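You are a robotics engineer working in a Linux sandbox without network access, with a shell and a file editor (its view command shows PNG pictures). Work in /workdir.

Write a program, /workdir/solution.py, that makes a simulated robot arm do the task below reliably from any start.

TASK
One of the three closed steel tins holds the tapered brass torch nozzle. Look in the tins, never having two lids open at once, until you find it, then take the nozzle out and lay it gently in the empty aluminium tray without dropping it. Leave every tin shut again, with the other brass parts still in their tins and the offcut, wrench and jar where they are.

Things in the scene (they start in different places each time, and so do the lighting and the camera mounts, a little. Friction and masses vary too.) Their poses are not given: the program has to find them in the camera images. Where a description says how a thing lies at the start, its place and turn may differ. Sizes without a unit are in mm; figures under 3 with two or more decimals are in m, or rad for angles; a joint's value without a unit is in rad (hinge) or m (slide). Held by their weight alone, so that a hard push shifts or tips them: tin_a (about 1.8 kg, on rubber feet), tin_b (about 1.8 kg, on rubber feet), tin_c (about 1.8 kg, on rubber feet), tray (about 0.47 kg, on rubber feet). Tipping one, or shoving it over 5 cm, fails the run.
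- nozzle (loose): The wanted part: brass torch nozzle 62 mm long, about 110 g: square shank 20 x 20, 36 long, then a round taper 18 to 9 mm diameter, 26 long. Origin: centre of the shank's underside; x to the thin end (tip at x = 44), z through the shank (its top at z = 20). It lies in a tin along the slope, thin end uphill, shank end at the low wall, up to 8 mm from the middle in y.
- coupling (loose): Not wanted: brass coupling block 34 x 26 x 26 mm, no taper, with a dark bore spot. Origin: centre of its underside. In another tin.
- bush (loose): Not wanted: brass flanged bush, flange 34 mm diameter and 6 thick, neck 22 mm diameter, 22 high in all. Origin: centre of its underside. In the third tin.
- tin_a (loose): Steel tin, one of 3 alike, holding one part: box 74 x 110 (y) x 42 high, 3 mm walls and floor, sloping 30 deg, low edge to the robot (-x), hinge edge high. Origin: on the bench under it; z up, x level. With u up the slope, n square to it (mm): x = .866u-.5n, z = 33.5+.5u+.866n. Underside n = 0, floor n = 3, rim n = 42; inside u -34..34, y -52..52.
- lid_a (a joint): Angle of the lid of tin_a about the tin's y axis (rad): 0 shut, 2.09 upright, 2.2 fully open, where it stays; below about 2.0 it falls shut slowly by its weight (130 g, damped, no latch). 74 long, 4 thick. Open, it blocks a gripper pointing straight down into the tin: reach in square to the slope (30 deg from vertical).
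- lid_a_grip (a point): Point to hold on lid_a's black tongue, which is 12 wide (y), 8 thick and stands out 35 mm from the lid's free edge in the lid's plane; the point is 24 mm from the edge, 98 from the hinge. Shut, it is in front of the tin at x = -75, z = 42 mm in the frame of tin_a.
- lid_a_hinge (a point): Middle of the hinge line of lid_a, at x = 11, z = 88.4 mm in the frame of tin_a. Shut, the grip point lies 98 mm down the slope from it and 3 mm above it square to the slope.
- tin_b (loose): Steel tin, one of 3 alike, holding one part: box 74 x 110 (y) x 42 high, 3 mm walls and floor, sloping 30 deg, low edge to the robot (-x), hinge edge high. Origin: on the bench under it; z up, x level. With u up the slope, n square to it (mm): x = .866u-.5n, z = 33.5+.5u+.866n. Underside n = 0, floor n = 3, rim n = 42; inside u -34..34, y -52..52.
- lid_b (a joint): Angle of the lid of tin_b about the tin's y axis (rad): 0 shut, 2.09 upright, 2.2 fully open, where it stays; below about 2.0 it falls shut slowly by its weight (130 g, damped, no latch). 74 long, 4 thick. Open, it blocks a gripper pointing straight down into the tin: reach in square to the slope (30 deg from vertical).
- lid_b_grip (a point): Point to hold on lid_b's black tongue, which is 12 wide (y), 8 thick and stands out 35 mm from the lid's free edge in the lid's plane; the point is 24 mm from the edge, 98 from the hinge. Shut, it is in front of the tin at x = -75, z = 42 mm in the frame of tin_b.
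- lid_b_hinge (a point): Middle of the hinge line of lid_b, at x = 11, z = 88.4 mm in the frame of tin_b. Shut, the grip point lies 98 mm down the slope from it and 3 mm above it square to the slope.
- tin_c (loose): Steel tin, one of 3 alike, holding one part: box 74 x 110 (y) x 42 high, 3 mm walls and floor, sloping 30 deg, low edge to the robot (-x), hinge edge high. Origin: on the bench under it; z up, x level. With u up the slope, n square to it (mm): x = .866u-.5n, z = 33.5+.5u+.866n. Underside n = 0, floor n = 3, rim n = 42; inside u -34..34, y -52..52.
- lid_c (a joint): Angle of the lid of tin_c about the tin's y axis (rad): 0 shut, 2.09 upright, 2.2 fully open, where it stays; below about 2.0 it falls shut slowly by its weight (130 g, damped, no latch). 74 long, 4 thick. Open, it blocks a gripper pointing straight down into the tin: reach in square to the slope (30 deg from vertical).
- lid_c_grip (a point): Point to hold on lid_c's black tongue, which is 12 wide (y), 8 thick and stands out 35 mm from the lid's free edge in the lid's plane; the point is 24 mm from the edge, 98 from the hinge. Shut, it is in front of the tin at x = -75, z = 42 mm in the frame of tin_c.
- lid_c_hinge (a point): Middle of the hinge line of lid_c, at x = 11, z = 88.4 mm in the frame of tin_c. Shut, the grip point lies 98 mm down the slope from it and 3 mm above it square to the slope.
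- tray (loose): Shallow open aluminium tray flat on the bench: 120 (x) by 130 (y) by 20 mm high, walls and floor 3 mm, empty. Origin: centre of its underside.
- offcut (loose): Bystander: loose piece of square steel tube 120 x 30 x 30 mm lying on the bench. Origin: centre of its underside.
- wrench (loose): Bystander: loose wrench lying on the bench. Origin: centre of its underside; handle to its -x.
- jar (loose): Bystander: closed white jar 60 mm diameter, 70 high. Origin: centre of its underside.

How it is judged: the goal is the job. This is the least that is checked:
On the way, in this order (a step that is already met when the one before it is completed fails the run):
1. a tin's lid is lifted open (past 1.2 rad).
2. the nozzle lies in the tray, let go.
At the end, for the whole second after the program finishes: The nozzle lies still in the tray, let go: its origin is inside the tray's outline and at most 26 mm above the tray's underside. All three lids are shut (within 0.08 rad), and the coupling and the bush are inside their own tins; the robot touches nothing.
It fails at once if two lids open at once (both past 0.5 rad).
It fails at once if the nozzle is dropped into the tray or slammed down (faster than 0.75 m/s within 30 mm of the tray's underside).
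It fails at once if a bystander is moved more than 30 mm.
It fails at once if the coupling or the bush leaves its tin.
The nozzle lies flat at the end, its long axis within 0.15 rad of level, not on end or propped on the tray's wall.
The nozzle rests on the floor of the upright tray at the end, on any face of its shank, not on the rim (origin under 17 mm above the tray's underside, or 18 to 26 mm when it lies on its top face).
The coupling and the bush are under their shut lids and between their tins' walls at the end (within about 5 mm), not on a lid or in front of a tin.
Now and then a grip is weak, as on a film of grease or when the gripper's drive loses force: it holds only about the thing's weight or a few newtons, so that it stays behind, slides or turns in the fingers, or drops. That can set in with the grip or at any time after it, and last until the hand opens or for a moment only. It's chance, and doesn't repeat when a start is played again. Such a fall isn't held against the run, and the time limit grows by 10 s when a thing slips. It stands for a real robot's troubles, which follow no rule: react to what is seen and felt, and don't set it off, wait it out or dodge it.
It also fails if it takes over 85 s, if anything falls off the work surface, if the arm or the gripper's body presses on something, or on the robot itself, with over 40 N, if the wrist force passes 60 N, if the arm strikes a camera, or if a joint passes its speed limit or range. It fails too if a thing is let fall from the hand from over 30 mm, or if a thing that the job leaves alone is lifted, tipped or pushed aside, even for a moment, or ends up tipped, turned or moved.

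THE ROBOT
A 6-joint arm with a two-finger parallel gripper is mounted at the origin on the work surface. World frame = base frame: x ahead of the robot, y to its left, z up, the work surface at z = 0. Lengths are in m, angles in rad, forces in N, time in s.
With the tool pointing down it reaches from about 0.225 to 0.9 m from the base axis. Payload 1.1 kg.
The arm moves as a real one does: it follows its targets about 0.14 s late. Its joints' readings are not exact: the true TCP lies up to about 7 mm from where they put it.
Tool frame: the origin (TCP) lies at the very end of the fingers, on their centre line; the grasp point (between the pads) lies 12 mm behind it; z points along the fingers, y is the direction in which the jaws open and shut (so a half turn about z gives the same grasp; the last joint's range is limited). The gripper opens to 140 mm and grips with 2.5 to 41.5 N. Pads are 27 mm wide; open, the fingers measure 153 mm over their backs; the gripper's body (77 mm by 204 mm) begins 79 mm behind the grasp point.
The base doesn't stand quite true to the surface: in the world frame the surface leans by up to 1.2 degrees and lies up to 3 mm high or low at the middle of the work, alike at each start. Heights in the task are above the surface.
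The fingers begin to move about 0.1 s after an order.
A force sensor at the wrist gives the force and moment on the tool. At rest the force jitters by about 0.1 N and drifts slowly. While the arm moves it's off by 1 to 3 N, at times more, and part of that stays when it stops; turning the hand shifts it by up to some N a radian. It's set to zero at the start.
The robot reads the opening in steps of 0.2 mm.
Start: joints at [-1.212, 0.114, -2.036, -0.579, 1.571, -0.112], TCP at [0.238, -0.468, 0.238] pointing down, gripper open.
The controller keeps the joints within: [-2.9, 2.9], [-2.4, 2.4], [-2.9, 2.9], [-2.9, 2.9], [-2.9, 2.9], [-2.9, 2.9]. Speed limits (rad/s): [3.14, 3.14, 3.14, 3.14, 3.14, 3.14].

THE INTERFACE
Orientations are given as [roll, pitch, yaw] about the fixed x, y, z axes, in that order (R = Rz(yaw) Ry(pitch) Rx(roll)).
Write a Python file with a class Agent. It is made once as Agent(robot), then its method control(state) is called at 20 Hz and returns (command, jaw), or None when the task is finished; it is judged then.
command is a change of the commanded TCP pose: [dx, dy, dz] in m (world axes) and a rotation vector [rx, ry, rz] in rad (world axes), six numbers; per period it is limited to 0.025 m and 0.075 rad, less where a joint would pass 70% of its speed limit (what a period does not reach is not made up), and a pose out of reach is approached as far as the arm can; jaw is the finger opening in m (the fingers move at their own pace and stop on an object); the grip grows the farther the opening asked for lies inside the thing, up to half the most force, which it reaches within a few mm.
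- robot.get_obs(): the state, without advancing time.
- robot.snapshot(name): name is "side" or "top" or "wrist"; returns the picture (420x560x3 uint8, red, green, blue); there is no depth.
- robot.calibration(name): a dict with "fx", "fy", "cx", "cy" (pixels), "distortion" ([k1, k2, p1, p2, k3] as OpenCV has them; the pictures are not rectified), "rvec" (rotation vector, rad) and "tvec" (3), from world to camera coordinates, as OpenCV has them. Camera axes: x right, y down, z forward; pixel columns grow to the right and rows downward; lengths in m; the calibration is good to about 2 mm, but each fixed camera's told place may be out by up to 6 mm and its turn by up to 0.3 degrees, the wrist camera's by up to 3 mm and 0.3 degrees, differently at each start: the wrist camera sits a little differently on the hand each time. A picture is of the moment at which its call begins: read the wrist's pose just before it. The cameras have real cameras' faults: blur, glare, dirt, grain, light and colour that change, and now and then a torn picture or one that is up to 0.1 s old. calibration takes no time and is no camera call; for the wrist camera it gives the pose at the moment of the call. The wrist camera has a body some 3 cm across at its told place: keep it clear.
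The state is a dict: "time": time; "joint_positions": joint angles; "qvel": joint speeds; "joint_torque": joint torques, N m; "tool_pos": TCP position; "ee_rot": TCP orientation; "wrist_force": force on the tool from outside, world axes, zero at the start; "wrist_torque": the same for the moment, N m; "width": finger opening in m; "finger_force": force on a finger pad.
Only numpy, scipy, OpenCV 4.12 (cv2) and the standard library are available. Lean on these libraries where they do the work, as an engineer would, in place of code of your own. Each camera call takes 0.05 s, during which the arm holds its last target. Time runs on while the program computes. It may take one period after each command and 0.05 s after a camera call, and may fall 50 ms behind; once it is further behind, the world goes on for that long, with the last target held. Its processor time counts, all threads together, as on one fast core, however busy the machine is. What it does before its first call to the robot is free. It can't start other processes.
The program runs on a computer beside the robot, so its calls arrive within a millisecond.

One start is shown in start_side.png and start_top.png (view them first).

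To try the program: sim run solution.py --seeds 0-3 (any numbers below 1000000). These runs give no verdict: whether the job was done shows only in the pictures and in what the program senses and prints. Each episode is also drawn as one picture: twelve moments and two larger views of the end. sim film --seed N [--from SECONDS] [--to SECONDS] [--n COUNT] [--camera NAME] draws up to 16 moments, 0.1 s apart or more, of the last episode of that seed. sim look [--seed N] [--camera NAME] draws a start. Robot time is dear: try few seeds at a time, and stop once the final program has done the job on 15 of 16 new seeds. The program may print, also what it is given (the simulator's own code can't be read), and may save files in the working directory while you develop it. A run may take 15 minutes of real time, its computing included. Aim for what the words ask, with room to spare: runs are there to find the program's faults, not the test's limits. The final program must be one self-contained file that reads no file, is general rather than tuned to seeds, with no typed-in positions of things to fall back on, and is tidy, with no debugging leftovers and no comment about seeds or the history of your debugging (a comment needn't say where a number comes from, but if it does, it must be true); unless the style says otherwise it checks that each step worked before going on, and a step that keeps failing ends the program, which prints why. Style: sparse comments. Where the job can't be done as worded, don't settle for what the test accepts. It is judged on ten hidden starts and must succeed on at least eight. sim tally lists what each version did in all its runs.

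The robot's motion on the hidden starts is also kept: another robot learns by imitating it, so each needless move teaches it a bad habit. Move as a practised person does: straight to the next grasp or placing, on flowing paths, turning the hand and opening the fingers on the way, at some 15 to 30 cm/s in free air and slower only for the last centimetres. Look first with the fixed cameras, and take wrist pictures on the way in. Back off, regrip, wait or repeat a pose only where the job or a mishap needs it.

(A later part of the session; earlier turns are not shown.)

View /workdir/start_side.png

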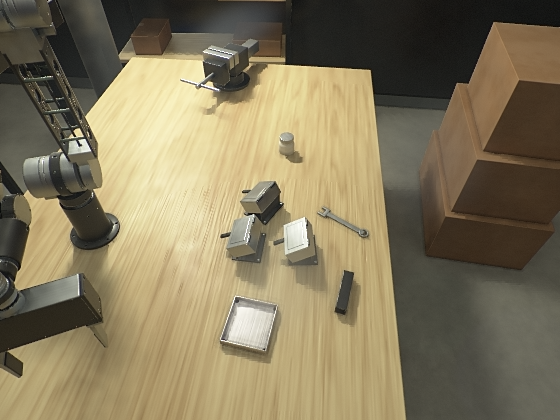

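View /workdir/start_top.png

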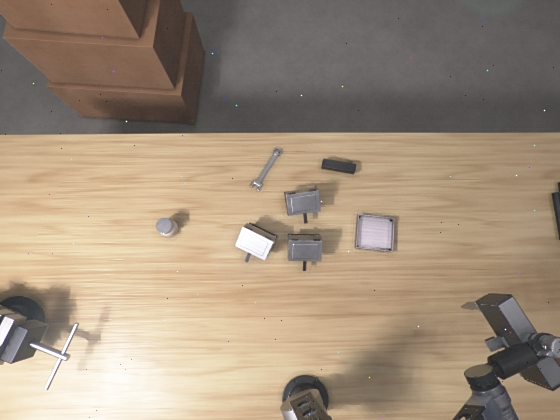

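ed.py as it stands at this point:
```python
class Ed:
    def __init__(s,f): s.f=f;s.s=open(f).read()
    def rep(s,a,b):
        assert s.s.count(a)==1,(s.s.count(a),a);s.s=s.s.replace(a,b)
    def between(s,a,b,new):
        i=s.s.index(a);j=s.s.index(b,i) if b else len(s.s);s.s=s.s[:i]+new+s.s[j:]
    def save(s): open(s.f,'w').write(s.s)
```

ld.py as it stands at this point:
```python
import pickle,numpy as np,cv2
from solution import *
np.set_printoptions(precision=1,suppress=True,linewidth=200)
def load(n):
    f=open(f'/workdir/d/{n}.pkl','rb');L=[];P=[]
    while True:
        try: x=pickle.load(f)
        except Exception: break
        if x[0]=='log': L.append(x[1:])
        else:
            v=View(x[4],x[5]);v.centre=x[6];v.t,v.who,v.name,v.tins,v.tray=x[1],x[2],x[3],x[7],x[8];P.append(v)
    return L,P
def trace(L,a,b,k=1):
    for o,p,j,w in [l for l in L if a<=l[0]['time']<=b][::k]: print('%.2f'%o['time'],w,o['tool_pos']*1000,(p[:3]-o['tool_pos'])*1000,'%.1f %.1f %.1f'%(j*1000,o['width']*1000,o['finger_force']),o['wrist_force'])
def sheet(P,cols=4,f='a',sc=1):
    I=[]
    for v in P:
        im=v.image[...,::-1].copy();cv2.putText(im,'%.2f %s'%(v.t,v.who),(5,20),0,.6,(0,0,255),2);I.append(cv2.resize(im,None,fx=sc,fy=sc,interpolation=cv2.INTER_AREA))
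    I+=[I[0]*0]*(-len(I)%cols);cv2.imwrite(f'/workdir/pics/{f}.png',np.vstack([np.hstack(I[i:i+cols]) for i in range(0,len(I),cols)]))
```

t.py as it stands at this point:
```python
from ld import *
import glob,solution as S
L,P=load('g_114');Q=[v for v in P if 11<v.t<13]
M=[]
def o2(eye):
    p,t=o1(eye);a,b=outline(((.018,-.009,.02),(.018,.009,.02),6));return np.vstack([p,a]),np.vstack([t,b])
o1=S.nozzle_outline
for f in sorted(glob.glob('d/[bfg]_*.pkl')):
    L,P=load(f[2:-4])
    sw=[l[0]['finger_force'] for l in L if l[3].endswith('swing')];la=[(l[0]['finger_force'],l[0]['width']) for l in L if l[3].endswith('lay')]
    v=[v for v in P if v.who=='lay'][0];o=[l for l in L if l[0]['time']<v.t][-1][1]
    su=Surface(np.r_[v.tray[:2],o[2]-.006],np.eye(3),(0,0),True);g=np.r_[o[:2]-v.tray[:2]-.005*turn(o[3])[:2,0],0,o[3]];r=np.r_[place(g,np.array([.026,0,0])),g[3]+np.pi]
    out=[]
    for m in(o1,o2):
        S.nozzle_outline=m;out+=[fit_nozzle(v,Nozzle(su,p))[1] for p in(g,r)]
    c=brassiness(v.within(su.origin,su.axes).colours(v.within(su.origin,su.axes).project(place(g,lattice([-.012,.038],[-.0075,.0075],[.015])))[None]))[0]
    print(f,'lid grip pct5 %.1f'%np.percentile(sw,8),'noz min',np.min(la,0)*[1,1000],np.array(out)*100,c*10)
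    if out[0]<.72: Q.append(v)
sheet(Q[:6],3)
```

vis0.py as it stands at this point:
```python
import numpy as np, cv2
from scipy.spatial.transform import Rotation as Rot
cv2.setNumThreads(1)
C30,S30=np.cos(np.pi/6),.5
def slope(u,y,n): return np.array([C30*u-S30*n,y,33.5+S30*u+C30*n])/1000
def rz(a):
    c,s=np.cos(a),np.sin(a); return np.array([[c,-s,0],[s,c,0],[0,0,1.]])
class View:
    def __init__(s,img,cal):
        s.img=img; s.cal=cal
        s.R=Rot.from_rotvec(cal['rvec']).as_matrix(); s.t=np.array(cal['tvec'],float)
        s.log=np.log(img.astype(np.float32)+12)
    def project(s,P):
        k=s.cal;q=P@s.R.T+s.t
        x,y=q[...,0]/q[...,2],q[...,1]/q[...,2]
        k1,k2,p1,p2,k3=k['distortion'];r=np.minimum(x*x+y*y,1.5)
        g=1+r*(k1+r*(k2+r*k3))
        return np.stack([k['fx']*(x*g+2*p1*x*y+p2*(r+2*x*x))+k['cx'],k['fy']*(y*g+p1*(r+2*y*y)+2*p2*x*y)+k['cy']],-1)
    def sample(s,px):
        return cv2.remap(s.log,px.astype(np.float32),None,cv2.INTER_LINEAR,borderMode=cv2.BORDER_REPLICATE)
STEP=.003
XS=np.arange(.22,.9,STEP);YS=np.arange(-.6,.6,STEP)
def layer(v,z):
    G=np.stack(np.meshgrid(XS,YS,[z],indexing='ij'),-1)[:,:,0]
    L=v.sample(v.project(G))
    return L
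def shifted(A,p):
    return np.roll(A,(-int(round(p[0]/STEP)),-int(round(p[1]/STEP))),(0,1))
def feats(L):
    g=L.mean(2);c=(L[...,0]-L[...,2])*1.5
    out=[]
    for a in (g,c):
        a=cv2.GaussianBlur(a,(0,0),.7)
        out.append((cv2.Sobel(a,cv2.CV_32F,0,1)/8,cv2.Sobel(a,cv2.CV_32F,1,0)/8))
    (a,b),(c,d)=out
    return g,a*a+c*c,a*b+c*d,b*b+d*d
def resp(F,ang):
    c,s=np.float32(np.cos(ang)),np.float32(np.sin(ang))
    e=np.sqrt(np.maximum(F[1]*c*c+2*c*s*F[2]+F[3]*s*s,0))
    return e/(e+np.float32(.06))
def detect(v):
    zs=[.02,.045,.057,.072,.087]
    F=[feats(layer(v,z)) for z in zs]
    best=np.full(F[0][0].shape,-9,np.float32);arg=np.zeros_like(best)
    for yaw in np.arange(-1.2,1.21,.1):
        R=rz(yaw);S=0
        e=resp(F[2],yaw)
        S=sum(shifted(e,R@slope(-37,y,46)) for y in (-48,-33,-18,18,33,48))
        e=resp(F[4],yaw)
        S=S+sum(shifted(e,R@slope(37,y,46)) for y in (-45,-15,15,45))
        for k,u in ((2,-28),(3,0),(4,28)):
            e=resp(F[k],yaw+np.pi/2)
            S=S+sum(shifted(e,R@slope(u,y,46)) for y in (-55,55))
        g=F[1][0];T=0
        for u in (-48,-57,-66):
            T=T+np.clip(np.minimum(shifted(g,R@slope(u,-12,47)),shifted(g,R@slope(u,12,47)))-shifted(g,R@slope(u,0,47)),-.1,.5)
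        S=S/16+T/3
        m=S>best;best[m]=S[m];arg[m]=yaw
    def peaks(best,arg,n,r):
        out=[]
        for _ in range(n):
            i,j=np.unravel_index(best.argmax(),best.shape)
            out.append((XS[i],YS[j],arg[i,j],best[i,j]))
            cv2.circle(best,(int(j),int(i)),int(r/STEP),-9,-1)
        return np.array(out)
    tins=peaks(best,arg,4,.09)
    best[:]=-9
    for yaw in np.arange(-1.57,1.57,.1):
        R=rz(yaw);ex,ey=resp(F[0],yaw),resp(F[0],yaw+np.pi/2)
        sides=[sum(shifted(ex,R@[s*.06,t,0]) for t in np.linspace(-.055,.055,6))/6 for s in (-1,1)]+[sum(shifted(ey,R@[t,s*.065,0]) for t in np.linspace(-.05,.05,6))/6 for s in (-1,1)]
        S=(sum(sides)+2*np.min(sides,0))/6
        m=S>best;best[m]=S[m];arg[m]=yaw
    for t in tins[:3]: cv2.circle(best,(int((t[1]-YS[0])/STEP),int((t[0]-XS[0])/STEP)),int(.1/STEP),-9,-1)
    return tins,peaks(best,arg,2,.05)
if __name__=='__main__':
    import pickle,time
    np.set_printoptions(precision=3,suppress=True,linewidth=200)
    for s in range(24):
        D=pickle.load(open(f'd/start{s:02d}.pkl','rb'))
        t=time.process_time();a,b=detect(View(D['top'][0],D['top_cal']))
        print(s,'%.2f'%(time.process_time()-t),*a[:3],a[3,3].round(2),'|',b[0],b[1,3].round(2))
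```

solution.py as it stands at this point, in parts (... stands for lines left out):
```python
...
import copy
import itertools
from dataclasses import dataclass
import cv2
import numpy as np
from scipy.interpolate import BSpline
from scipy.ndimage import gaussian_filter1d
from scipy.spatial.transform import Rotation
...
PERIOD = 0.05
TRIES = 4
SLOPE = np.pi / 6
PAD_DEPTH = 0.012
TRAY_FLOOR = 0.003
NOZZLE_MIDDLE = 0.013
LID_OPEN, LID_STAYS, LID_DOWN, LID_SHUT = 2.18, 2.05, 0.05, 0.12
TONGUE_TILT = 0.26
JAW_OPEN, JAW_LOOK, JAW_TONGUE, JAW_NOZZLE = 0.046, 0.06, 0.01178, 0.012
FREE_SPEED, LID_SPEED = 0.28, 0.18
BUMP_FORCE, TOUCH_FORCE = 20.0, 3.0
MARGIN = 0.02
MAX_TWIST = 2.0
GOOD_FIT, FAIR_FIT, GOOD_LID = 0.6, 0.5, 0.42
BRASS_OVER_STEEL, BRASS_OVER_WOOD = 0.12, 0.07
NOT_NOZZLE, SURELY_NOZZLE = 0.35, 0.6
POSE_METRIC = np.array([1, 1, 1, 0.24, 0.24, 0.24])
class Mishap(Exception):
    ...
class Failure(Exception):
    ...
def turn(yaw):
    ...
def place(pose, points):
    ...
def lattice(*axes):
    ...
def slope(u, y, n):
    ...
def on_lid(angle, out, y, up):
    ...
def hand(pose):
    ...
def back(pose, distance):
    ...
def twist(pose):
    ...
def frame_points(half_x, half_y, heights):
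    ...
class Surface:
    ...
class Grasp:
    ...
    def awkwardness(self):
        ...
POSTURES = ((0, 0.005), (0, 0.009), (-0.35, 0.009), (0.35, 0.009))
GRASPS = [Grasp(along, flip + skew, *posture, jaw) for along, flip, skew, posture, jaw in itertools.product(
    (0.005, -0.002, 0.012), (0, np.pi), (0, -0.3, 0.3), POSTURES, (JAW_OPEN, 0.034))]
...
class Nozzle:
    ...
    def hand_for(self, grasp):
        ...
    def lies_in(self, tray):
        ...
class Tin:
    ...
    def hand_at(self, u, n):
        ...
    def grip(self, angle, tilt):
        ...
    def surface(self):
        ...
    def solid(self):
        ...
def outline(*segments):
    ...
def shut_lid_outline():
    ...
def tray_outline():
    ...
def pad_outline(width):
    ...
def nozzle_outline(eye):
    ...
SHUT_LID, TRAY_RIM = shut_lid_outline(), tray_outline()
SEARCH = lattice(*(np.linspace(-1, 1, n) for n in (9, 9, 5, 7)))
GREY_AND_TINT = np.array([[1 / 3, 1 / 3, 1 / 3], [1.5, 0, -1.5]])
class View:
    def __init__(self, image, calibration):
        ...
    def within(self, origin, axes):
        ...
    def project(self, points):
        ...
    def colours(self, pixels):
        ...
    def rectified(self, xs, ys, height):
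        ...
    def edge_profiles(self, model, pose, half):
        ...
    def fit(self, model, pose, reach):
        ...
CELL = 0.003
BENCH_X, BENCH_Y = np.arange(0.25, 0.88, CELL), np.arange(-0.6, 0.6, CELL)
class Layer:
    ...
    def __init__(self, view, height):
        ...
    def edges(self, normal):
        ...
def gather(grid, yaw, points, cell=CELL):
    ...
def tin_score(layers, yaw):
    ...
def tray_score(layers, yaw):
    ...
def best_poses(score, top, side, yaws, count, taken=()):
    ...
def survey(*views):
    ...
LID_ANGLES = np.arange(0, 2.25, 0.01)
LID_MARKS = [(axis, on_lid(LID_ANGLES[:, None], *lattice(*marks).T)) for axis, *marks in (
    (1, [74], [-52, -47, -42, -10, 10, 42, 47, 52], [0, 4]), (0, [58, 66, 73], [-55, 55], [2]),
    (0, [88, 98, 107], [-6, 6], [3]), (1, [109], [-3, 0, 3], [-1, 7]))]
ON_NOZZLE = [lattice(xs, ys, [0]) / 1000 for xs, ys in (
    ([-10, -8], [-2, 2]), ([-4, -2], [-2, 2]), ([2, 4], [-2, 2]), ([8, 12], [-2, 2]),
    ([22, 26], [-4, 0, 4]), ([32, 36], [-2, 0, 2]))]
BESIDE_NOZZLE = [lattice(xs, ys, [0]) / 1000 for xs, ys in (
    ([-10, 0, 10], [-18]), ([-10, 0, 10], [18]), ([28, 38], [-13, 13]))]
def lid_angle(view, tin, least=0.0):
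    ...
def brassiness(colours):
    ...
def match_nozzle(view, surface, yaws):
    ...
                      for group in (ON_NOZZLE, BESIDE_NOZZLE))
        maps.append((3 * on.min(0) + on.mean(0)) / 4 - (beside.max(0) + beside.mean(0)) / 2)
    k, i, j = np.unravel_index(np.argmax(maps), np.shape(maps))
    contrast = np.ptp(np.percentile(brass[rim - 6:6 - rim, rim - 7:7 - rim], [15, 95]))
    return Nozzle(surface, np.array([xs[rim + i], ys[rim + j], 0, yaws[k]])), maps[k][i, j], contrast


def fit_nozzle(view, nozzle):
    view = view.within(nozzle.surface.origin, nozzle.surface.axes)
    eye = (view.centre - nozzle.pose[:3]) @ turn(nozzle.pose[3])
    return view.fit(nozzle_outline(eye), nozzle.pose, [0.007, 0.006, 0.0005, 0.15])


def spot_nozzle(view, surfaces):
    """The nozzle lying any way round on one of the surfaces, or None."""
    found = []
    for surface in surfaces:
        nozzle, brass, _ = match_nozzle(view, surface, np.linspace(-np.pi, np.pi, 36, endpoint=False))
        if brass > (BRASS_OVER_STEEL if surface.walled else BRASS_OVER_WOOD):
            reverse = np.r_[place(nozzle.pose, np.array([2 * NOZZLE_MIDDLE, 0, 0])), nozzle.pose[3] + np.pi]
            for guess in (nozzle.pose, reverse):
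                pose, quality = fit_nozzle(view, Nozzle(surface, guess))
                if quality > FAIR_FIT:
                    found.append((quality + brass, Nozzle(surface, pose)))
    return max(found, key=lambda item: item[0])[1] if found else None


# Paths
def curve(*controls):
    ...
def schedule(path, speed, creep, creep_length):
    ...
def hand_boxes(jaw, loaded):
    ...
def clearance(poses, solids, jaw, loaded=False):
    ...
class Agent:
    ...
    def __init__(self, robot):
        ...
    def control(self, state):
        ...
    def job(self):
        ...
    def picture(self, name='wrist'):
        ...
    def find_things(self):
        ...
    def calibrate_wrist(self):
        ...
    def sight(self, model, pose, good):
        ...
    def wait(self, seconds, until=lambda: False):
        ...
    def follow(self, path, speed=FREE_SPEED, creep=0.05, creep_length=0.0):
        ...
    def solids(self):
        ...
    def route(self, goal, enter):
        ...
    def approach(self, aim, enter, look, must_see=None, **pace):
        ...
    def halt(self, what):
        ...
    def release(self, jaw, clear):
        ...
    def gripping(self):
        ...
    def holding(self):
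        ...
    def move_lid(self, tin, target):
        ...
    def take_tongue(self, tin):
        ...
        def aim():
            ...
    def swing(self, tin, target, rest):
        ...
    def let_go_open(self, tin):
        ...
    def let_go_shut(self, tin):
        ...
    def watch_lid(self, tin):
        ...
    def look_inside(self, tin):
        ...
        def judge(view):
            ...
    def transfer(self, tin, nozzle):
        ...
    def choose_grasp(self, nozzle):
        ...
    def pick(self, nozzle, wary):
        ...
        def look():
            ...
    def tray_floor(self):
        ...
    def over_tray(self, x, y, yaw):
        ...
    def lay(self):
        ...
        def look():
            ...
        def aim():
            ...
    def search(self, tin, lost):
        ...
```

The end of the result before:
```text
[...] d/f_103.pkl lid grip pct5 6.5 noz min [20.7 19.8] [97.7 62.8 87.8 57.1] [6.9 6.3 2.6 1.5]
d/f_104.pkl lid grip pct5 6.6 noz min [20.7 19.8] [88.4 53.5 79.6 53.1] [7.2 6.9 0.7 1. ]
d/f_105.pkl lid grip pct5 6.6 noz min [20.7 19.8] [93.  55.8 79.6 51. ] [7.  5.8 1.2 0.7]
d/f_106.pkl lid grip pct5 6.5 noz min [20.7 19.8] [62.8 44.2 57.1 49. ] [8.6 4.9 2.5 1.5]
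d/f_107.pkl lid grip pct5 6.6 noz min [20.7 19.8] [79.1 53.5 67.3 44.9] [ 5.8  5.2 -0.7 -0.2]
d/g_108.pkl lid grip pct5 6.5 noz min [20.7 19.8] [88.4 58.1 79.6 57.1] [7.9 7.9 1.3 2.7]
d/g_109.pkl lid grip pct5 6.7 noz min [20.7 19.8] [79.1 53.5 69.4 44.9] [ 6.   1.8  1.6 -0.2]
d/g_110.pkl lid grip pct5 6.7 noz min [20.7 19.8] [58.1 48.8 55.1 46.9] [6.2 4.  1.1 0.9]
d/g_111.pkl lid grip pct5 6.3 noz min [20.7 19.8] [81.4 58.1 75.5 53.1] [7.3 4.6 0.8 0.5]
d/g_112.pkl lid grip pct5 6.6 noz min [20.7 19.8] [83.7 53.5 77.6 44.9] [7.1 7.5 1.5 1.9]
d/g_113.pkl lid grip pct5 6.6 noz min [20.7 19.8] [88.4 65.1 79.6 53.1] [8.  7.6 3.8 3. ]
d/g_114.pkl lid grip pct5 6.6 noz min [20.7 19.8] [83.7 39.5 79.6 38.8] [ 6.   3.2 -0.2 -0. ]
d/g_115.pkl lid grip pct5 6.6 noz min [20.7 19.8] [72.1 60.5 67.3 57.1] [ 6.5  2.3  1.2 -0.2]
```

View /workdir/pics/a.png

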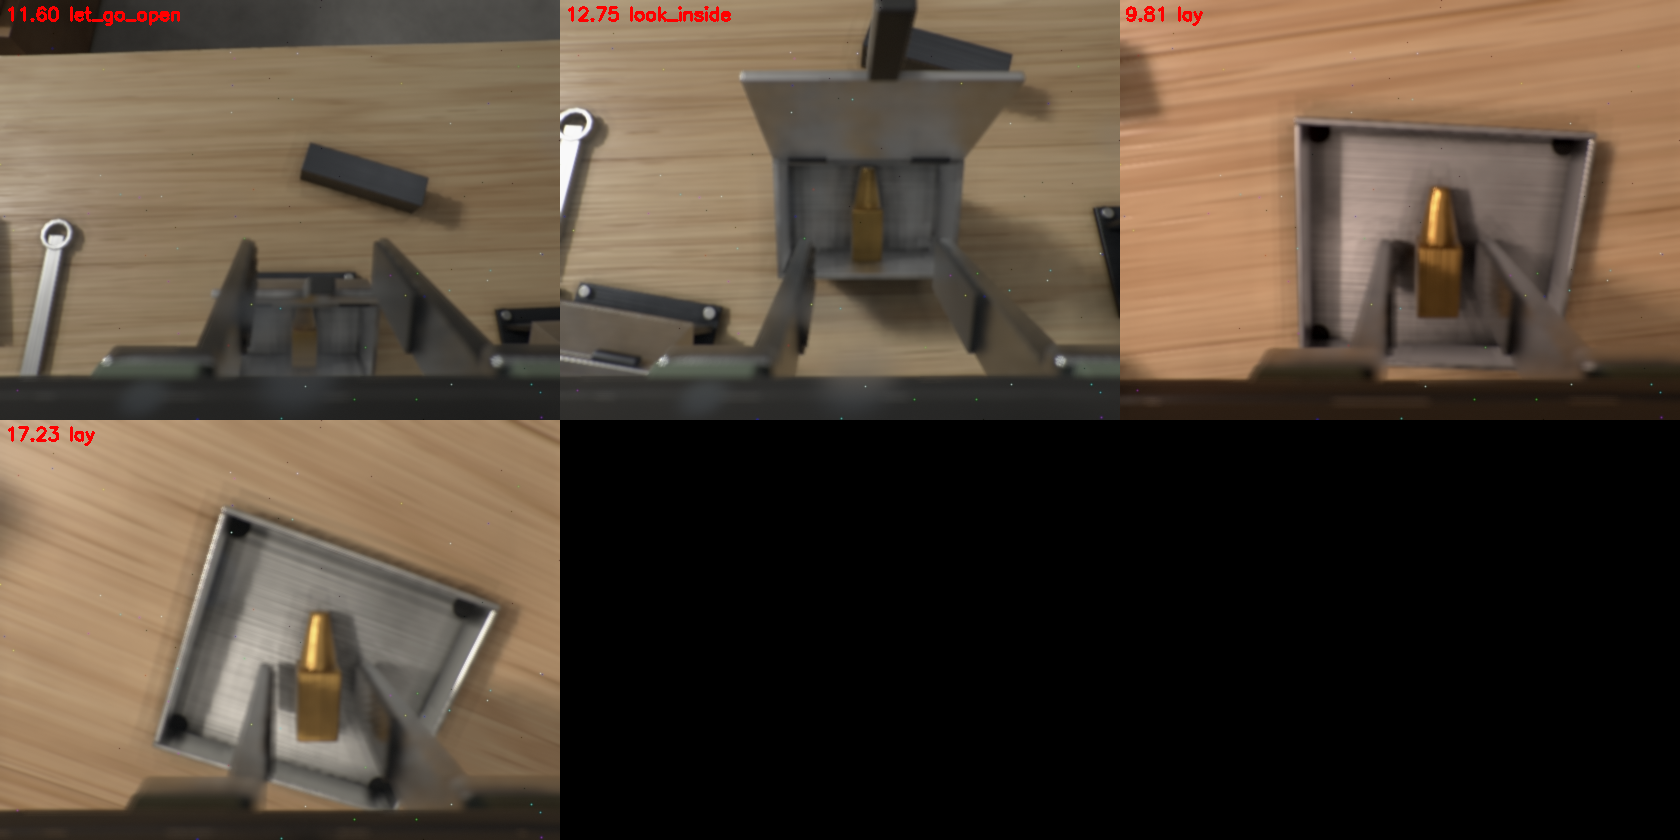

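```bash
cd /workdir; python3 - <<'E'
from ed import Ed
e=Ed('solution.py')
e.between("def fit_nozzle","def spot_nozzle",'''def fit_nozzle(view, nozzle):
    view = view.within(nozzle.surface.origin, nozzle.surface.axes)
    eye = (view.centre - nozzle.pose[:3]) @ turn(nozzle.pose[3])
    pose, quality = view.fit(nozzle_outline(eye), nozzle.pose, [0.007, 0.006, 0.002, 0.15])
    return pose * [1, 1, 0, 1], quality


def tapering(view, nozzle):
    """How much wider the brass is at the shank end than at the tip; negative if the pose is end for end."""
    view = view.within(nozzle.surface.origin, nozzle.surface.axes)
    points = place(nozzle.pose, lattice([-0.012, 0.038], [-0.0075, 0.0075], [0.015]))
    shank, tip = brassiness(view.colours(view.project(points).reshape(2, 2, 2))).mean(1)
    return shank - tip


''')
e.rep("""                    found.append((quality + brass, Nozzle(surface, pose)))""","""                    fitted = Nozzle(surface, pose)
                    found.append((quality + brass + tapering(view, fitted) / 2, fitted))""")
e.save()
E
cat > t.py <<'E'
from ld import *
import glob
R=[]
for f in sorted(glob.glob('d/[bfg]_*.pkl')):
    L,P=load(f[2:-4]);v=[v for v in P if v.who=='lay'][0];o=[l for l in L if l[0]['time']<v.t][-1][1]
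    su=Surface(np.r_[v.tray[:2],o[2]-.006],turn(v.tray[3]),(.056,.06),True);n=spot_nozzle(v,[su])
    R.append((round(np.cos(n.pose[3]+v.tray[3]-o[3]),2).item(),round(fit_nozzle(v,n)[1],2).item(),n.lies_in(v.tray)))
print(R)
E
python3 t.py; cat solution.py | sed -n '1,175p'
```

```bash
cd /workdir; sed -n '/^class Agent/,$p' solution.py; awk 'length>120{print FILENAME": "FNR}' solution.py; wc -l solution.py
```

```text
[(1.0, 0.84, True), (1.0, 0.88, True), (1.0, 0.79, True), (1.0, 0.86, True), (1.0, 0.84, True), (1.0, 0.86, True), (1.0, 0.88, True), (1.0, 0.88, True), (1.0, 0.88, True), (1.0, 0.93, True), (1.0, 0.65, True), (1.0, 0.88, True), (1.0, 0.84, True), (1.0, 0.88, True), (1.0, 0.81, True), (1.0, 0.84, True), (1.0, 0.91, True), (1.0, 0.93, True), (1.0, 0.88, True), (1.0, 0.86, True)]
"""Find the brass nozzle in three tins, lay it in the tray and leave every tin shut.

A thing's pose is (x, y, z, yaw). The hand's pose is (x, y, z, yaw, tilt, roll),
where tilt leans the fingertips forward from straight down.
"""
import copy
import itertools
from dataclasses import dataclass

import cv2
import numpy as np
from scipy.interpolate import BSpline
from scipy.ndimage import gaussian_filter1d
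from scipy.spatial.transform import Rotation

cv2.setNumThreads(1)

PERIOD = 0.05
TRIES = 4
SLOPE = np.pi / 6
PAD_DEPTH = 0.012
TRAY_FLOOR = 0.003
NOZZLE_MIDDLE = 0.013
LID_OPEN, LID_STAYS, LID_DOWN, LID_SHUT = 2.18, 2.05, 0.05, 0.12
TONGUE_TILT = 0.26
JAW_OPEN, JAW_LOOK, JAW_TONGUE, JAW_NOZZLE = 0.046, 0.06, 0.01178, 0.012
FREE_SPEED, LID_SPEED = 0.28, 0.18
BUMP_FORCE, TOUCH_FORCE = 20.0, 3.0
MARGIN = 0.02
MAX_TWIST = 2.0
GOOD_FIT, FAIR_FIT, GOOD_LID = 0.6, 0.5, 0.42
BRASS_OVER_STEEL, BRASS_OVER_WOOD = 0.12, 0.07
NOT_NOZZLE, SURELY_NOZZLE = 0.35, 0.6
POSE_METRIC = np.array([1, 1, 1, 0.24, 0.24, 0.24])


class Mishap(Exception):
    """A step went wrong and may be tried again."""


class Failure(Exception):
    """The job cannot go on."""


# Geometry

def turn(yaw):
    c, s = np.cos(yaw), np.sin(yaw)
    return np.array([[c, -s, 0], [s, c, 0], [0, 0, 1.0]])


def place(pose, points):
    return points @ turn(pose[3]).T + pose[:3]


def lattice(*axes):
    return np.array(list(itertools.product(*axes)), float)


def slope(u, y, n):
    """Tin frame point from mm up the slope, across it and square to it."""
    u, y, n = np.broadcast_arrays(u, y, n)
    c, s = np.cos(SLOPE), np.sin(SLOPE)
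    return np.stack([c * u - s * n, y, 33.5 + s * u + c * n], -1) / 1000


def on_lid(angle, out, y, up):
    """Tin frame point from mm out from the hinge, along it and above the lid's underside."""
    c, s = np.cos(angle), np.sin(angle)
    return slope(37 - out * c + up * s, y, 42 + out * s + up * c)


def hand(pose):
    return Rotation.from_euler('ZYX', pose[..., 3:] * [1, -1, 1] + [0, 0, np.pi])


def back(pose, distance):
    pose = pose.copy()
    pose[..., :3] -= hand(pose).apply([0, 0, distance])
    return pose


def twist(pose):
    """The hand's yaw from the arm's plane, which the last joint has to supply."""
    return pose[..., 3] - np.arctan2(pose[..., 1], pose[..., 0])


def frame_points(half_x, half_y, heights):
    span = np.linspace(-1, 1, 10)
    return np.vstack([lattice([-half_x, half_x], span * half_y, heights),
                      lattice(span[1:-1] * half_x, [-half_y, half_y], heights)])


@dataclass
class Surface:
    """A plane that the nozzle can lie on, reaching span to either side of its origin."""
    origin: np.ndarray
    axes: np.ndarray
    span: tuple
    walled: bool


@dataclass
class Grasp:
    """Place along the nozzle, turn about its upright, lean, fingertip height and jaw opening."""
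    along: float = 0.005
    swivel: float = 0.0
    lean: float = 0.0
    height: float = 0.005
    jaw: float = JAW_OPEN

    def awkwardness(self):
        return (abs(self.along - Grasp.along) + 0.03 * abs(np.sin(self.swivel)) + 0.02 * abs(self.lean)
                + self.height - Grasp.height + 0.2 * abs(self.jaw - JAW_OPEN))


POSTURES = ((0, 0.005), (0, 0.009), (-0.35, 0.009), (0.35, 0.009))
GRASPS = [Grasp(along, flip + skew, *posture, jaw) for along, flip, skew, posture, jaw in itertools.product(
    (0.005, -0.002, 0.012), (0, np.pi), (0, -0.3, 0.3), POSTURES, (JAW_OPEN, 0.034))]
GRASPS += [Grasp(NOZZLE_MIDDLE, side * np.pi / 2, *posture, 0.078) for side in (-1, 1) for posture in POSTURES]
GRASPS.sort(key=Grasp.awkwardness)


@dataclass
class Nozzle:
    surface: Surface
    pose: np.ndarray

    def hand_for(self, grasp):
        origin, axes = self.surface.origin, self.surface.axes
        position = origin + axes @ place(self.pose, np.array([grasp.along, 0, grasp.height]))
        rotation = Rotation.from_matrix(axes) * Rotation.from_euler('ZY', [self.pose[3] + grasp.swivel, -grasp.lean])
        return np.r_[position, rotation.as_euler('ZYX') * [1, -1, 1]]

    def lies_in(self, tray):
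        ends = place(self.pose, lattice([-0.018, 0.044], [0], [0])) @ self.surface.axes.T + self.surface.origin
        return bool(np.all(abs((ends - tray[:3]) @ turn(tray[3])) < [0.057, 0.062, 0.012]))


@dataclass
class Tin:
    pose: np.ndarray
    angle: float = 0.0
    visits: int = 0

    def hand_at(self, u, n):
        return np.r_[place(self.pose, slope(u, 0, n)), self.pose[3], SLOPE, 0]

    def grip(self, angle, tilt):
        return back(np.r_[place(self.pose, on_lid(angle, 98, 0, 3)), self.pose[3], tilt, 0], -PAD_DEPTH)

    def surface(self):
        """The floor of an open tin, the lid of a shut one."""
        axes = turn(self.pose[3]) @ Rotation.from_euler('y', -SLOPE).as_matrix()
        return Surface(place(self.pose, slope(0, 0, 3 if self.angle else 46)), axes, (0.028, 0.045), self.angle > 0)

    def solid(self):
        lid = np.vstack([lattice([0, 18, 37, 56, 74], np.linspace(-55, 55, 7), [4]), lattice([92, 109], [0], [3])])
        box = frame_points(35.5, 53.5, [0, 21, 42])
        plate = frame_points(0.041, 0.055, [0.002])
        return place(self.pose, np.vstack([slope(*box.T), on_lid(self.angle, *lid.T), plate]))


# Edge models: sample points with their tangents

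def outline(*segments):
    points, tangents = [], []
    for a, b, count in segments:
        a, b = np.asarray(a, float), np.asarray(b, float)
        points += [a + (b - a) * (k + 0.5) / count for k in range(count)]
        tangents += [(b - a) / np.linalg.norm(b - a)] * count
    return np.array(points), np.array(tangents)


def shut_lid_outline():
```

```text
class Agent:
    """The job is a generator that sets self.pose and self.jaw and yields once a period."""

    def __init__(self, robot):
        self.robot = robot
        self.state = robot.get_obs()
        self.pose = np.r_[self.state['tool_pos'], self.state['ee_rot'][2], 0, 0]
        self.sent = self.pose.copy()
        self.jaw = self.state['width']
        self.shift = np.zeros(6)
        self.velocity, self.spin = np.zeros(3), np.zeros(3)
        self.mount_error = np.zeros(3)
        self.bench = 0.0
        self.grasp = Grasp()
        self.tins, self.tray, self.last_view = [], None, None
        self.steps = self.job()

    def control(self, state):
        elapsed = max(state['time'] - self.state['time'], PERIOD)
        before, after = (Rotation.from_euler('xyz', s['ee_rot']) for s in (self.state, state))
        self.velocity = (state['tool_pos'] - self.state['tool_pos']) / elapsed
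        self.spin = (after * before.inv()).as_rotvec() / elapsed
        self.state = state
        try:
            next(self.steps)
        except StopIteration:
            return None
        except (Mishap, Failure) as why:
            print('Stopped:', why)
            return None
        step = self.pose - self.sent
        step /= max(1, np.linalg.norm(step[:3]) / 0.024, np.linalg.norm(step[3:]) / 0.07)
        rotation = hand(self.sent + step) * hand(self.sent).inv()
        self.sent = self.sent + step
        return np.r_[step[:3], rotation.as_rotvec()], self.jaw

    def job(self):
        self.find_things()
        self.calibrate_wrist()
        nozzle = None
        while nozzle is None:
            tin = min(self.tins, key=lambda tin: (tin.visits, np.linalg.norm(tin.pose[:2] - self.pose[:2])))
            if tin.visits == 2:
                raise Failure('the nozzle was not seen in any tin')
            tin.visits += 1
            yield from self.move_lid(tin, LID_OPEN)
            nozzle = yield from self.look_inside(tin)
            if nozzle is not None:
                yield from self.transfer(tin, nozzle)
            if tin.angle:
                yield from self.move_lid(tin, 0)
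        yield from self.follow(curve(self.pose, back(self.pose, 0.07)), creep=FREE_SPEED)
        print('Done: the nozzle is in the tray and the tins are shut')

    # Looking

    def picture(self, name='wrist'):
        calibration = self.robot.calibration(name)
        view = View(self.robot.snapshot(name), calibration)
        if name == 'wrist':
            view.centre -= hand(self.pose).apply(self.mount_error)
            self.last_view = view
        return view

    def find_things(self):
        for _ in range(TRIES):
            tins, self.tray, sure = survey(self.picture('top'), self.picture('side'))
            if sure:
                self.tins = [Tin(pose) for pose in tins]
                return
        raise Failure('the fixed cameras do not show three tins and a tray')

    def calibrate_wrist(self):
        """The pads show how the camera really sits on the hand; if they don't, the told place is kept."""
        axes = Rotation.from_euler('xyz', self.state['ee_rot']).as_matrix()
        for _ in range(TRIES):
            view = self.picture().within(self.state['tool_pos'], axes)
            pose, quality = view.fit(pad_outline(self.state['width']), np.zeros(4), [0.004, 0.004, 0.004, 0.001])
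            if quality > 0.8:
                self.mount_error = pose[:3]
                return

    def sight(self, model, pose, good):
        """Refine a pose from the moving hand. An old picture carries the thing along with the hand, which
        shows against its expected place and above all against the bench's height."""
        found, quality = self.picture().fit(model, pose, [0.018, 0.018, 0.014, 0.14])
        drift = np.r_[self.velocity + np.cross(self.spin, found[:3] - self.state['tool_pos']), self.spin[2]]
        weighted = drift / np.array([0.008, 0.008, 0.002, 0.05]) ** 2
        age = weighted @ (found - np.r_[pose[:2], self.bench, pose[3]]) / (weighted @ drift + 0.06 ** -2)
        found -= drift * np.clip(age, -0.04, 0.12)
        if quality < good or abs(found[2] - self.bench) > 0.009:
            return False
        pose[:] = found
        return True

    # Moving

    def wait(self, seconds, until=lambda: False):
        end = self.state['time'] + seconds - PERIOD / 2
        while self.state['time'] < end and not until():
            yield

    def follow(self, path, speed=FREE_SPEED, creep=0.05, creep_length=0.0):
        """Run along a path, easing in any change of self.shift; yields the distance left."""
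        times, left = schedule(path, speed, creep, creep_length)
        start = self.state['time'] - PERIOD
        self.shift, applied, now = np.zeros(6), np.zeros(6), 0
        while now < times[-1] or abs(self.shift - applied).max() > 5e-4:
            force = self.state['wrist_force']
            if np.linalg.norm(force) > BUMP_FORCE:
                self.pose[:3] = self.state['tool_pos'] + 0.008 * force / np.linalg.norm(force)
                raise Mishap('the hand ran into something')
            now = self.state['time'] - start
            applied += 0.35 * (self.shift - applied)
            self.pose = np.array([np.interp(now, times, column) for column in path.T]) + applied
            yield np.interp(now, times, left)

    def solids(self):
        return np.vstack([tin.solid() for tin in self.tins] + [place(self.tray, frame_points(0.0585, 0.0635, [0.018]))])

    def route(self, goal, enter):
        """The shortest clear curve that leaves and arrives along the fingers."""
        leave = np.clip(self.bench + 0.14 - self.pose[2], 0, 0.11)
        head = [self.pose] + ([back(self.pose, leave / 2), back(self.pose, leave)] if leave > 0.01 else [])
        tail = [back(goal, enter), back(goal, enter / 2), goal]
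        solids, loaded, options = self.solids(), self.holding(), []
        for height, pull in itertools.product((0, 0.2, 0.26), (0, 0.12, 0.24)):
            middle = (head[-1] + tail[0]) / 2
            middle[:2] *= 1 - pull
            controls = np.array(head + [middle] + tail)
            inner = slice(max(len(head) - 1, 1), len(head) + 2)
            controls[inner, 2] = np.maximum(controls[inner, 2], height)
            path = curve(*controls)
            room = clearance(path[::4], solids, self.state['width'] if loaded else self.jaw, loaded)
            gaps = [np.linalg.norm(path[::4, :3] - end[:3], axis=1) for end in (self.pose, goal)]
            wanted = np.minimum(MARGIN, np.minimum(room[0] + 0.05 * gaps[0], room[-1] + 0.05 * gaps[1]))
            lack = np.maximum(wanted - room - 0.002, 0)
            options.append((np.linalg.norm(np.diff(path[:, :3], axis=0), axis=1).sum() + 20 * lack.sum(), path))
            if len(options) == 1 and lack.max() < 0.002:
                break
        return min(options, key=lambda option: option[0])[1]

    def approach(self, aim, enter, look, must_see=None, **pace):
        """Go to aim(), correcting it with look() on the way in; stops short of a must_see not seen."""
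        goal, seen, mark = aim(), False, 0.09
        for left in self.follow(self.route(goal, enter), **pace):
            if 0.015 < left < mark:
                good = look()
                seen, mark = seen or good, left - (0.05 if good else 0.015)
                self.shift = aim() - goal
            if left < 0.03 and must_see and not seen:
                raise Mishap(f'the wrist camera does not see the {must_see}')
            yield left

    def halt(self, what):
        print('Mishap:', what)
        yield from self.wait(0.25)

    def release(self, jaw, clear):
        self.jaw = jaw
        yield from self.wait(0.6, lambda: self.state['width'] > clear)

    def gripping(self):
        return self.state['finger_force'] > 0.2

    def holding(self):
        return self.jaw == JAW_NOZZLE and self.state['width'] > JAW_NOZZLE + 0.003

    # Lids

    def move_lid(self, tin, target):
        for _ in range(TRIES):
            try:
                rest = yield from self.take_tongue(tin)
                yield from self.swing(tin, target, rest)
                yield from self.let_go_open(tin) if target else self.let_go_shut(tin)
            except Mishap as what:
                yield from self.halt(what)
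                yield from self.watch_lid(tin)
            if tin.angle > LID_STAYS if target else tin.angle == 0:
                return
        raise Failure('a lid would not ' + ('open' if target else 'shut'))

    def take_tongue(self, tin):
        """Grip the lid's tongue; returns the wrist force read just before."""
        def aim():
            return tin.grip(tin.angle, TONGUE_TILT)

        gap = np.linalg.norm(back(self.pose, PAD_DEPTH)[:3] - back(aim(), PAD_DEPTH)[:3])
        expected = tin.pose.copy()
        if not tin.angle:
            self.jaw = JAW_OPEN
            yield from self.approach(aim, 0.15, lambda: self.sight(SHUT_LID, tin.pose, GOOD_FIT), 'tin')
        elif gap > 0.03:
            self.jaw = JAW_OPEN
            yield from self.follow(self.route(aim(), 0.05))
        elif gap > 0.008:
            yield from self.follow(curve(self.pose, tin.grip(tin.angle, self.pose[4])))
        self.jaw = JAW_TONGUE
        yield from self.wait(0.15)
        rest = self.state['wrist_force']
        if not tin.angle:
            pose, quality = self.picture().fit(SHUT_LID, tin.pose, [0.005, 0.005, 0.007, 0.02])
            if quality > GOOD_FIT:
                tin.pose, self.bench = pose, pose[2]
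                across = turn(pose[3])[:, 1]
                self.pose[:3] += across * (across @ (aim() - self.pose)[:3])
            # The fixed cameras err alike for the things not yet seen from near.
            for other in [other.pose for other in self.tins if not other.visits] + [self.tray]:
                other[:3] += tin.pose[:3] - expected[:3]
        yield from self.wait(0.8, lambda: self.gripping() and self.state['width'] < 0.0128)
        if not self.gripping():
            raise Mishap('the fingers missed the tongue')
        return rest

    def swing(self, tin, target, rest):
        """Carry the tongue round the hinge, giving way along the hinge and along the lid."""
        hinge, across = place(tin.pose, on_lid(0, 0, 0, 0)), turn(tin.pose[3])[:, 1]
        share = np.linspace(0, 1, 61)[:, None]
        turns = Rotation.from_rotvec(share * (max(target, LID_DOWN) - tin.angle) * across)
        path = self.pose + share * [0, 0, 0, 0, (SLOPE if target else TONGUE_TILT) - self.pose[4], 0]
        path[:, :3] = hinge + turns.apply(back(self.pose, PAD_DEPTH)[:3] - hinge)
        give, missed = np.zeros(2), 0
        for _ in self.follow(back(path, -PAD_DEPTH), LID_SPEED, 0.04):
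            missed = 0 if self.gripping() else missed + 1
            if missed > 2:
                raise Mishap('the tongue slipped out of the fingers')
            radial = self.state['tool_pos'] - hand(self.pose).apply([0, 0, PAD_DEPTH]) - hinge
            radial -= across * (radial @ across)
            axes = np.array([across, radial / np.linalg.norm(radial)])
            force = axes @ (self.state['wrist_force'] - rest)
            give = np.clip(give + 1.3e-4 * (force - np.clip(force, -1.5, 1.5)), -0.004, 0.004)
            self.shift[:3] = give @ axes
            yield

    def let_go_open(self, tin):
        yield from self.wait(PERIOD)
        yield from self.release(JAW_LOOK, JAW_LOOK - 0.005)
        angle = lid_angle(self.picture(), tin, 1.8) or lid_angle(self.picture(), tin, 1.8)
        if angle is None or angle < LID_STAYS - 0.1:
            raise Mishap('the lid is not seen standing open')
        tin.angle = angle

    def let_go_shut(self, tin):
        yield from self.release(JAW_OPEN, 0.02)
        for _ in range(3):
            pose, quality = self.picture().fit(SHUT_LID, tin.pose, [0.005, 0.005, 0.007, 0.02])
            if quality > GOOD_FIT and np.linalg.norm(pose[:3] - tin.pose[:3]) < 0.007:
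                tin.angle = 0
                return
        raise Mishap('the lid is not seen shut')

    def watch_lid(self, tin):
        """Stand clear until the lid is at rest, shut or open."""
        yield from self.release(JAW_LOOK, 0.03)
        goal = tin.hand_at(10, 170)
        near = np.linalg.norm(goal[:3] - self.pose[:3]) < 0.2
        yield from self.follow(curve(self.pose, back(self.pose, 0.08), goal) if near else self.route(goal, 0.02))
        before = None
        for _ in range(25):
            yield from self.wait(0.25)
            pose, quality = self.picture().fit(SHUT_LID, tin.pose, [0.018, 0.018, 0.006, 0.14])
            angle = lid_angle(self.last_view, tin)
            if quality > 0.8 and abs(pose[2] - self.bench) < 0.007 and (angle or 0) < LID_STAYS - 0.1:
                tin.pose, tin.angle = pose, 0
                return
            if None not in (angle, before) and abs(angle - before) < 0.025 and not LID_SHUT < angle < LID_STAYS - 0.1:
                tin.angle = angle if angle > LID_SHUT else 0
                return
            before = angle
        raise Failure('a lid cannot be seen at rest')

    # Nozzle

    def look_inside(self, tin):
        """The nozzle if this open tin holds it; looks from closer only when in doubt."""
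        floor = tin.surface()
        seat = Surface(floor.origin + floor.axes @ [-0.016, 0, 0], floor.axes, (0.002, 0.014), True)

        def judge(view):
            nozzle, brass, contrast = match_nozzle(view, seat, (-0.1, 0, 0.1))
            nozzle.pose[[0, 3]] = 0
            likeness = brass / max(contrast, BRASS_OVER_STEEL)
            return nozzle, likeness, likeness > SURELY_NOZZLE or (likeness < NOT_NOZZLE and contrast > BRASS_OVER_STEEL)

        nozzle, likeness, sure = judge(self.last_view)
        if not sure or (likeness < SURELY_NOZZLE and all(other.visits for other in self.tins)):
            yield from self.follow(self.route(tin.hand_at(-11, 80), 0.04))
            yield from self.wait(0.2)
            nozzle, likeness, _ = judge(self.picture())
        return nozzle if likeness > (NOT_NOZZLE + SURELY_NOZZLE) / 2 else None

    def transfer(self, tin, nozzle):
        for attempt in range(TRIES + 1):
            try:
                if not self.holding():
                    if tin.angle and not nozzle.surface.walled and self.choose_grasp(nozzle) is None:
                        yield from self.move_lid(tin, 0)
                    yield from self.pick(nozzle, wary=attempt > 0)
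                yield from self.lay()
                return
            except Mishap as what:
                place_lost = self.state['tool_pos'] + 0.1 * self.velocity
                yield from self.halt(what)
            if not self.holding():
                nozzle = yield from self.search(tin, place_lost)
                if nozzle.lies_in(self.tray):
                    return
        raise Failure('the nozzle could not be brought to the tray')

    def choose_grasp(self, nozzle):
        """The plainest grasp with room for the hand, else the roomiest; None if none fits."""
        solids, best, most = self.solids(), None, 0.0025
        for grasp in GRASPS:
            pose = nozzle.hand_for(grasp)
            if abs(twist(pose)) < MAX_TWIST:
                room = clearance(np.array([pose, back(pose, 0.03)]), solids, grasp.jaw).min()
                if room > 0.007:
                    return grasp
                if room > most + 0.0005:
                    best, most = grasp, room
        return best

    def pick(self, nozzle, wary):
        self.grasp = grasp = self.choose_grasp(nozzle)
        if grasp is None:
            raise Failure('the nozzle lies where the fingers cannot reach it')
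        sideways = turn(nozzle.pose[3] + grasp.swivel)[:, 1]

        def look():
            # An old picture shifts the nozzle along the view, so only the jaws' direction is corrected.
            pose, quality = fit_nozzle(self.picture(), nozzle)
            if quality > FAIR_FIT:
                nozzle.pose[:3] += sideways * (sideways @ (pose - nozzle.pose)[:3])
            return quality > FAIR_FIT

        self.jaw = grasp.jaw
        yield from self.approach(lambda: nozzle.hand_for(grasp), 0.11, look, 'nozzle',
                                 creep=0.04, creep_length=0.02 if wary else 0)
        self.jaw = JAW_NOZZLE
        yield from self.wait(0.7, lambda: self.state['finger_force'] > 15)
        expected = 0.02 if grasp.jaw <= JAW_OPEN else 0.062
        if self.state['finger_force'] < 8 or abs(self.state['width'] - expected) > 0.004:
            yield from self.release(grasp.jaw, grasp.jaw - 0.005)
            raise Mishap('the fingers have no firm hold of the nozzle')

    def tray_floor(self):
        return Surface(np.r_[self.tray[:2], self.bench + TRAY_FLOOR], turn(self.tray[3]), (0.056, 0.06), True)

    def over_tray(self, x, y, yaw):
        """The hand's pose that puts the held nozzle flat, its middle at x, y on the tray's floor."""
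        floor, grasp = self.tray_floor(), self.grasp
        overhang = (NOZZLE_MIDDLE - grasp.along) * np.cos(grasp.swivel) * turn(yaw)[:, 0]
        return np.r_[floor.origin + floor.axes @ [x, y, grasp.height] - overhang, yaw, grasp.lean, 0]

    def lay(self):
        """Lower the nozzle until it is felt to touch, with the hand turned clear of the open lid."""
        opening = self.state['width'] + 0.024
        options = lattice([0, -0.01, 0.01], [0, -0.012, 0.012], np.linspace(-1.6, 1.6, 17))
        poses = np.array([self.over_tray(x, y, self.pose[3] + swivel) for x, y, swivel in options])
        poses[:, 2] += 0.005
        solids = self.solids()
        solids = solids[np.linalg.norm(solids[:, :2] - self.tray[:2], axis=1) < 0.17]
        room = np.minimum(clearance(poses, solids, opening), clearance(back(poses, 0.06), solids, opening) - 0.005)
        cost = 10 * np.maximum(MARGIN - room, 0) + abs(options) @ [0.5, 0.5, 0.01] + (abs(twist(poses)) > MAX_TWIST)
        (x, y, _), yaw = options[cost.argmin()], poses[cost.argmin(), 3]
        self.tray[2] = self.bench

        def look():
            return self.sight(TRAY_RIM, self.tray, FAIR_FIT)

        def aim():
            return self.over_tray(x, y, yaw) - [0, 0, 0.007, 0, 0, 0]

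        forces = []
        for left in self.approach(aim, 0.14, look, creep=0.022, creep_length=0.014):
            if not self.holding():
                raise Mishap('the nozzle slipped out of the fingers')
            forces.append(self.state['wrist_force'][2])
            if left < 0.03 and forces[-1] > np.median(forces[-8:]) + TOUCH_FORCE:
                self.pose[2] = self.state['tool_pos'][2]
                break
            yield
        yield from self.release(opening, opening - 0.008)
        for _ in range(3):
            nozzle = spot_nozzle(self.picture(), [self.tray_floor()])
            if nozzle is not None and nozzle.lies_in(self.tray):
                return
        raise Mishap('the nozzle is not seen lying in the tray')

    def search(self, tin, lost):
        """Look for the nozzle round the place where it was lost."""
        bench = Surface(np.r_[lost[:2], self.bench], np.eye(3), (0.2, 0.22), False)
        surfaces = [other.surface() for other in self.tins] + [self.tray_floor(), bench]
        yaw = np.arctan2(lost[1], lost[0])
        stands = [np.r_[lost[:2] + offset, 0.235, yaw, 0, 0] for offset in ((0, 0), (0.09, 0.09), (0.09, -0.09), (-0.1, 0))]
        inside = tin.hand_at(-11, 90)
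        stands.insert(0 if np.linalg.norm(lost[:2] - inside[:2]) < 0.07 else 1, inside)
        for stand in stands:
            self.jaw = JAW_OPEN
            yield from self.follow(self.route(stand, 0.01))
            yield from self.release(0.09, 0.085)
            for _ in range(2):
                nozzle = spot_nozzle(self.picture(), surfaces)
                if nozzle is not None:
                    tray, quality = self.last_view.fit(TRAY_RIM, self.tray, [0.015, 0.015, 0.002, 0.12])
                    if quality > FAIR_FIT:
                        self.tray = tray
                    return nozzle
        raise Failure('the nozzle was lost and cannot be found')
solution.py: 871
885 solution.py
```

```bash
cd /workdir; python3 - <<'E'
from ed import Ed
e=Ed('solution.py')
e.rep("TRIES = 4\n","TRIES = 5\n")
e.rep("range(TRIES + 1)","range(TRIES)")
e.rep("        self.mount_error = np.zeros(3)\n","        self.elapsed = PERIOD\n        self.mount_error = np.zeros(3)\n")
e.rep("        elapsed = max(state","        self.elapsed = max(state")
e.s=e.s.replace(") / elapsed",") / self.elapsed")
e.rep("        start = self.state['time'] - PERIOD\n","")
e.rep("            now = self.state['time'] - start\n","            now += PERIOD if now < 2 * PERIOD else min(self.elapsed, 2 * PERIOD)\n")
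e.rep("JAW_NOZZLE + 0.003","JAW_NOZZLE + 0.001")
e.rep("""                yield from self.let_go_open(tin) if target else self.let_go_shut(tin)
""","""                yield from (self.let_go_open(tin) if target else self.let_go_shut(tin))
""")
e.rep("if tin.angle > LID_STAYS if target else tin.angle == 0:","if (tin.angle > LID_STAYS) if target else (tin.angle == 0):")
e.rep("""            return nozzle, likeness, likeness > SURELY_NOZZLE or (likeness < NOT_NOZZLE and contrast > BRASS_OVER_STEEL)

        nozzle, likeness, sure = judge(self.last_view)
        if not sure or (likeness < SURELY_NOZZLE and all(other.visits for other in self.tins)):
""","""            return nozzle, likeness, likeness < NOT_NOZZLE and contrast > BRASS_OVER_STEEL

        nozzle, likeness, other_part = judge(self.last_view)
        last_hope = all(other.visits for other in self.tins)
        if likeness < SURELY_NOZZLE and (last_hope or not other_part):
""")
e.rep("""        forces = []
        for left in self.approach(aim""","""        forces = []
        for _ in self.approach(aim""")
e.rep("""            if left < 0.03 and forces[-1] > np.median(forces[-8:]) + TOUCH_FORCE:
""","""            # A touch above the expected height has to be firmer to be believed.
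            height = self.state['tool_pos'][2] - self.over_tray(x, y, yaw)[2]
            firm = np.interp(height, [0.003, 0.02], [TOUCH_FORCE, 4 * TOUCH_FORCE])
            if height < 0.04 and forces[-1] > np.median(forces[-12:]) + firm:
""")
e.between("        stands = [np.r_[lost","            for _ in range(2):\n                nozzle = spot","""        offsets = ((0, 0), (0.09, 0.09), (0.09, -0.09), (-0.1, 0))
        stands = [np.r_[lost[:2] + offset, 0.235, yaw, 0, 0] for offset in offsets]
        inside = tin.hand_at(-11, 115)
        stands.insert(0 if np.linalg.norm(lost[:2] - inside[:2]) < 0.08 else 1, inside)
        for stand in stands:
            for left in self.follow(self.route(stand, 0.01)):
                if left < 0.04:
                    self.jaw = JAW_SEARCH
                yield
            yield from self.wait(0.25)
""")
e.rep("JAW_OPEN, JAW_LOOK, JAW_TONGUE, JAW_NOZZLE = 0.046, 0.06, 0.01178, 0.012","JAW_OPEN, JAW_LOOK, JAW_SEARCH = 0.046, 0.06, 0.09\nJAW_TONGUE = 0.01178  # a light grip, so that the tongue can pivot between the pads\nJAW_NOZZLE = 0.012")
e.rep("""        return np.vstack([tin.solid() for tin in self.tins] + [place(self.tray, frame_points(0.0585, 0.0635, [0.018]))])""",
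"""        rim = place(self.tray, frame_points(0.0585, 0.0635, [0.018]))
        return np.vstack([tin.solid() for tin in self.tins] + [rim])""")
e.rep("""            # The fixed cameras err alike for the things not yet seen from near.
            for other in [other.pose for other in self.tins if not other.visits] + [self.tray]:
                other[:3] += tin.pose[:3] - expected[:3]""","""            # The fixed cameras err alike for the things not yet seen from near.
            for unseen in [other.pose for other in self.tins if not other.visits] + [self.tray]:
                unseen[:3] += tin.pose[:3] - expected[:3]""")
e.save()
E
cat > t.py <<'E'
from ld import *
import glob,solution as S
def sc(views):
    top, side = ([Layer(view, z) for z in (0.02, 0.045, 0.057, 0.072, 0.087)] for view in views)
    Y=np.linspace(-1.1,1.1,23);t,w=best_poses(tin_score,top,side,Y,3);f,fw=best_poses(tin_score,top,side,Y,1,t)
    (tr,),tw=best_poses(tray_score,top,side,np.linspace(-.8,.8,17),1,t)
    d=min(np.linalg.norm(a[:2]-b[:2]) for a,b in itertools.combinations(t,2))
    return w,fw,tw,d,min(np.linalg.norm(f[0][:2]-a[:2]) for a in t),np.linalg.norm(f[0][:2]-tr[:2]),min(np.linalg.norm(tr[:2]-a[:2]) for a in t),max(abs(a[3]) for a in t),abs(tr[3])
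R=[]
for s in range(24):
    D=pickle.load(open(f'd/start{s:02d}.pkl','rb'));R.append(sc([View(D[c][0],D[c+'_cal']) for c in('top','side')]))
E=[]
for f in sorted(glob.glob('d/[fg]_*.pkl')):
    L,P=load(f[2:-4]);R.append(sc(P[:2]))
    l=[l for l in L if 'pick/wait' in l[3]][-1];E.append(np.linalg.norm(l[0]['tool_pos']-l[1][:3])*1000)
np.set_printoptions(precision=2);R=np.array(R);print(R[np.argsort(R[:,0]-R[:,1])[:10]]);print(R.min(0),R.max(0));print(np.array(E))
E
python3 t.py
```

```text
[[1.39 1.1  1.09 0.24 0.13 0.56 0.19 0.2  0.1 ]
 [1.49 1.1  1.19 0.36 0.23 0.12 0.19 0.2  0.2 ]
 [1.64 1.19 1.23 0.19 0.14 0.13 0.24 0.2  0.2 ]
 [1.7  1.24 1.25 0.16 0.12 0.14 0.17 0.4  0.2 ]
 [1.75 1.28 1.22 0.19 0.11 0.5  0.17 0.7  0.  ]
 [1.7  1.22 1.16 0.19 0.11 0.36 0.17 0.1  0.  ]
 [1.72 1.23 1.07 0.22 0.13 0.5  0.17 0.4  0.2 ]
 [1.7  1.2  1.24 0.26 0.29 0.12 0.18 0.2  0.1 ]
 [1.72 1.21 1.25 0.2  0.23 0.13 0.24 0.3  0.2 ]
 [1.76 1.22 1.25 0.18 0.18 0.15 0.27 0.1  0.1 ]]
[1.39 0.92 1.01 0.15 0.11 0.01 0.15 0.1  0.  ] [1.84 1.28 1.26 0.36 0.3  0.71 0.37 0.7  0.2 ]
[1.27 1.23 1.4  1.39 1.24 1.4  1.22 1.46 1.32 1.26 2.03 1.27 1.4  1.4  1.1  1.42]
```

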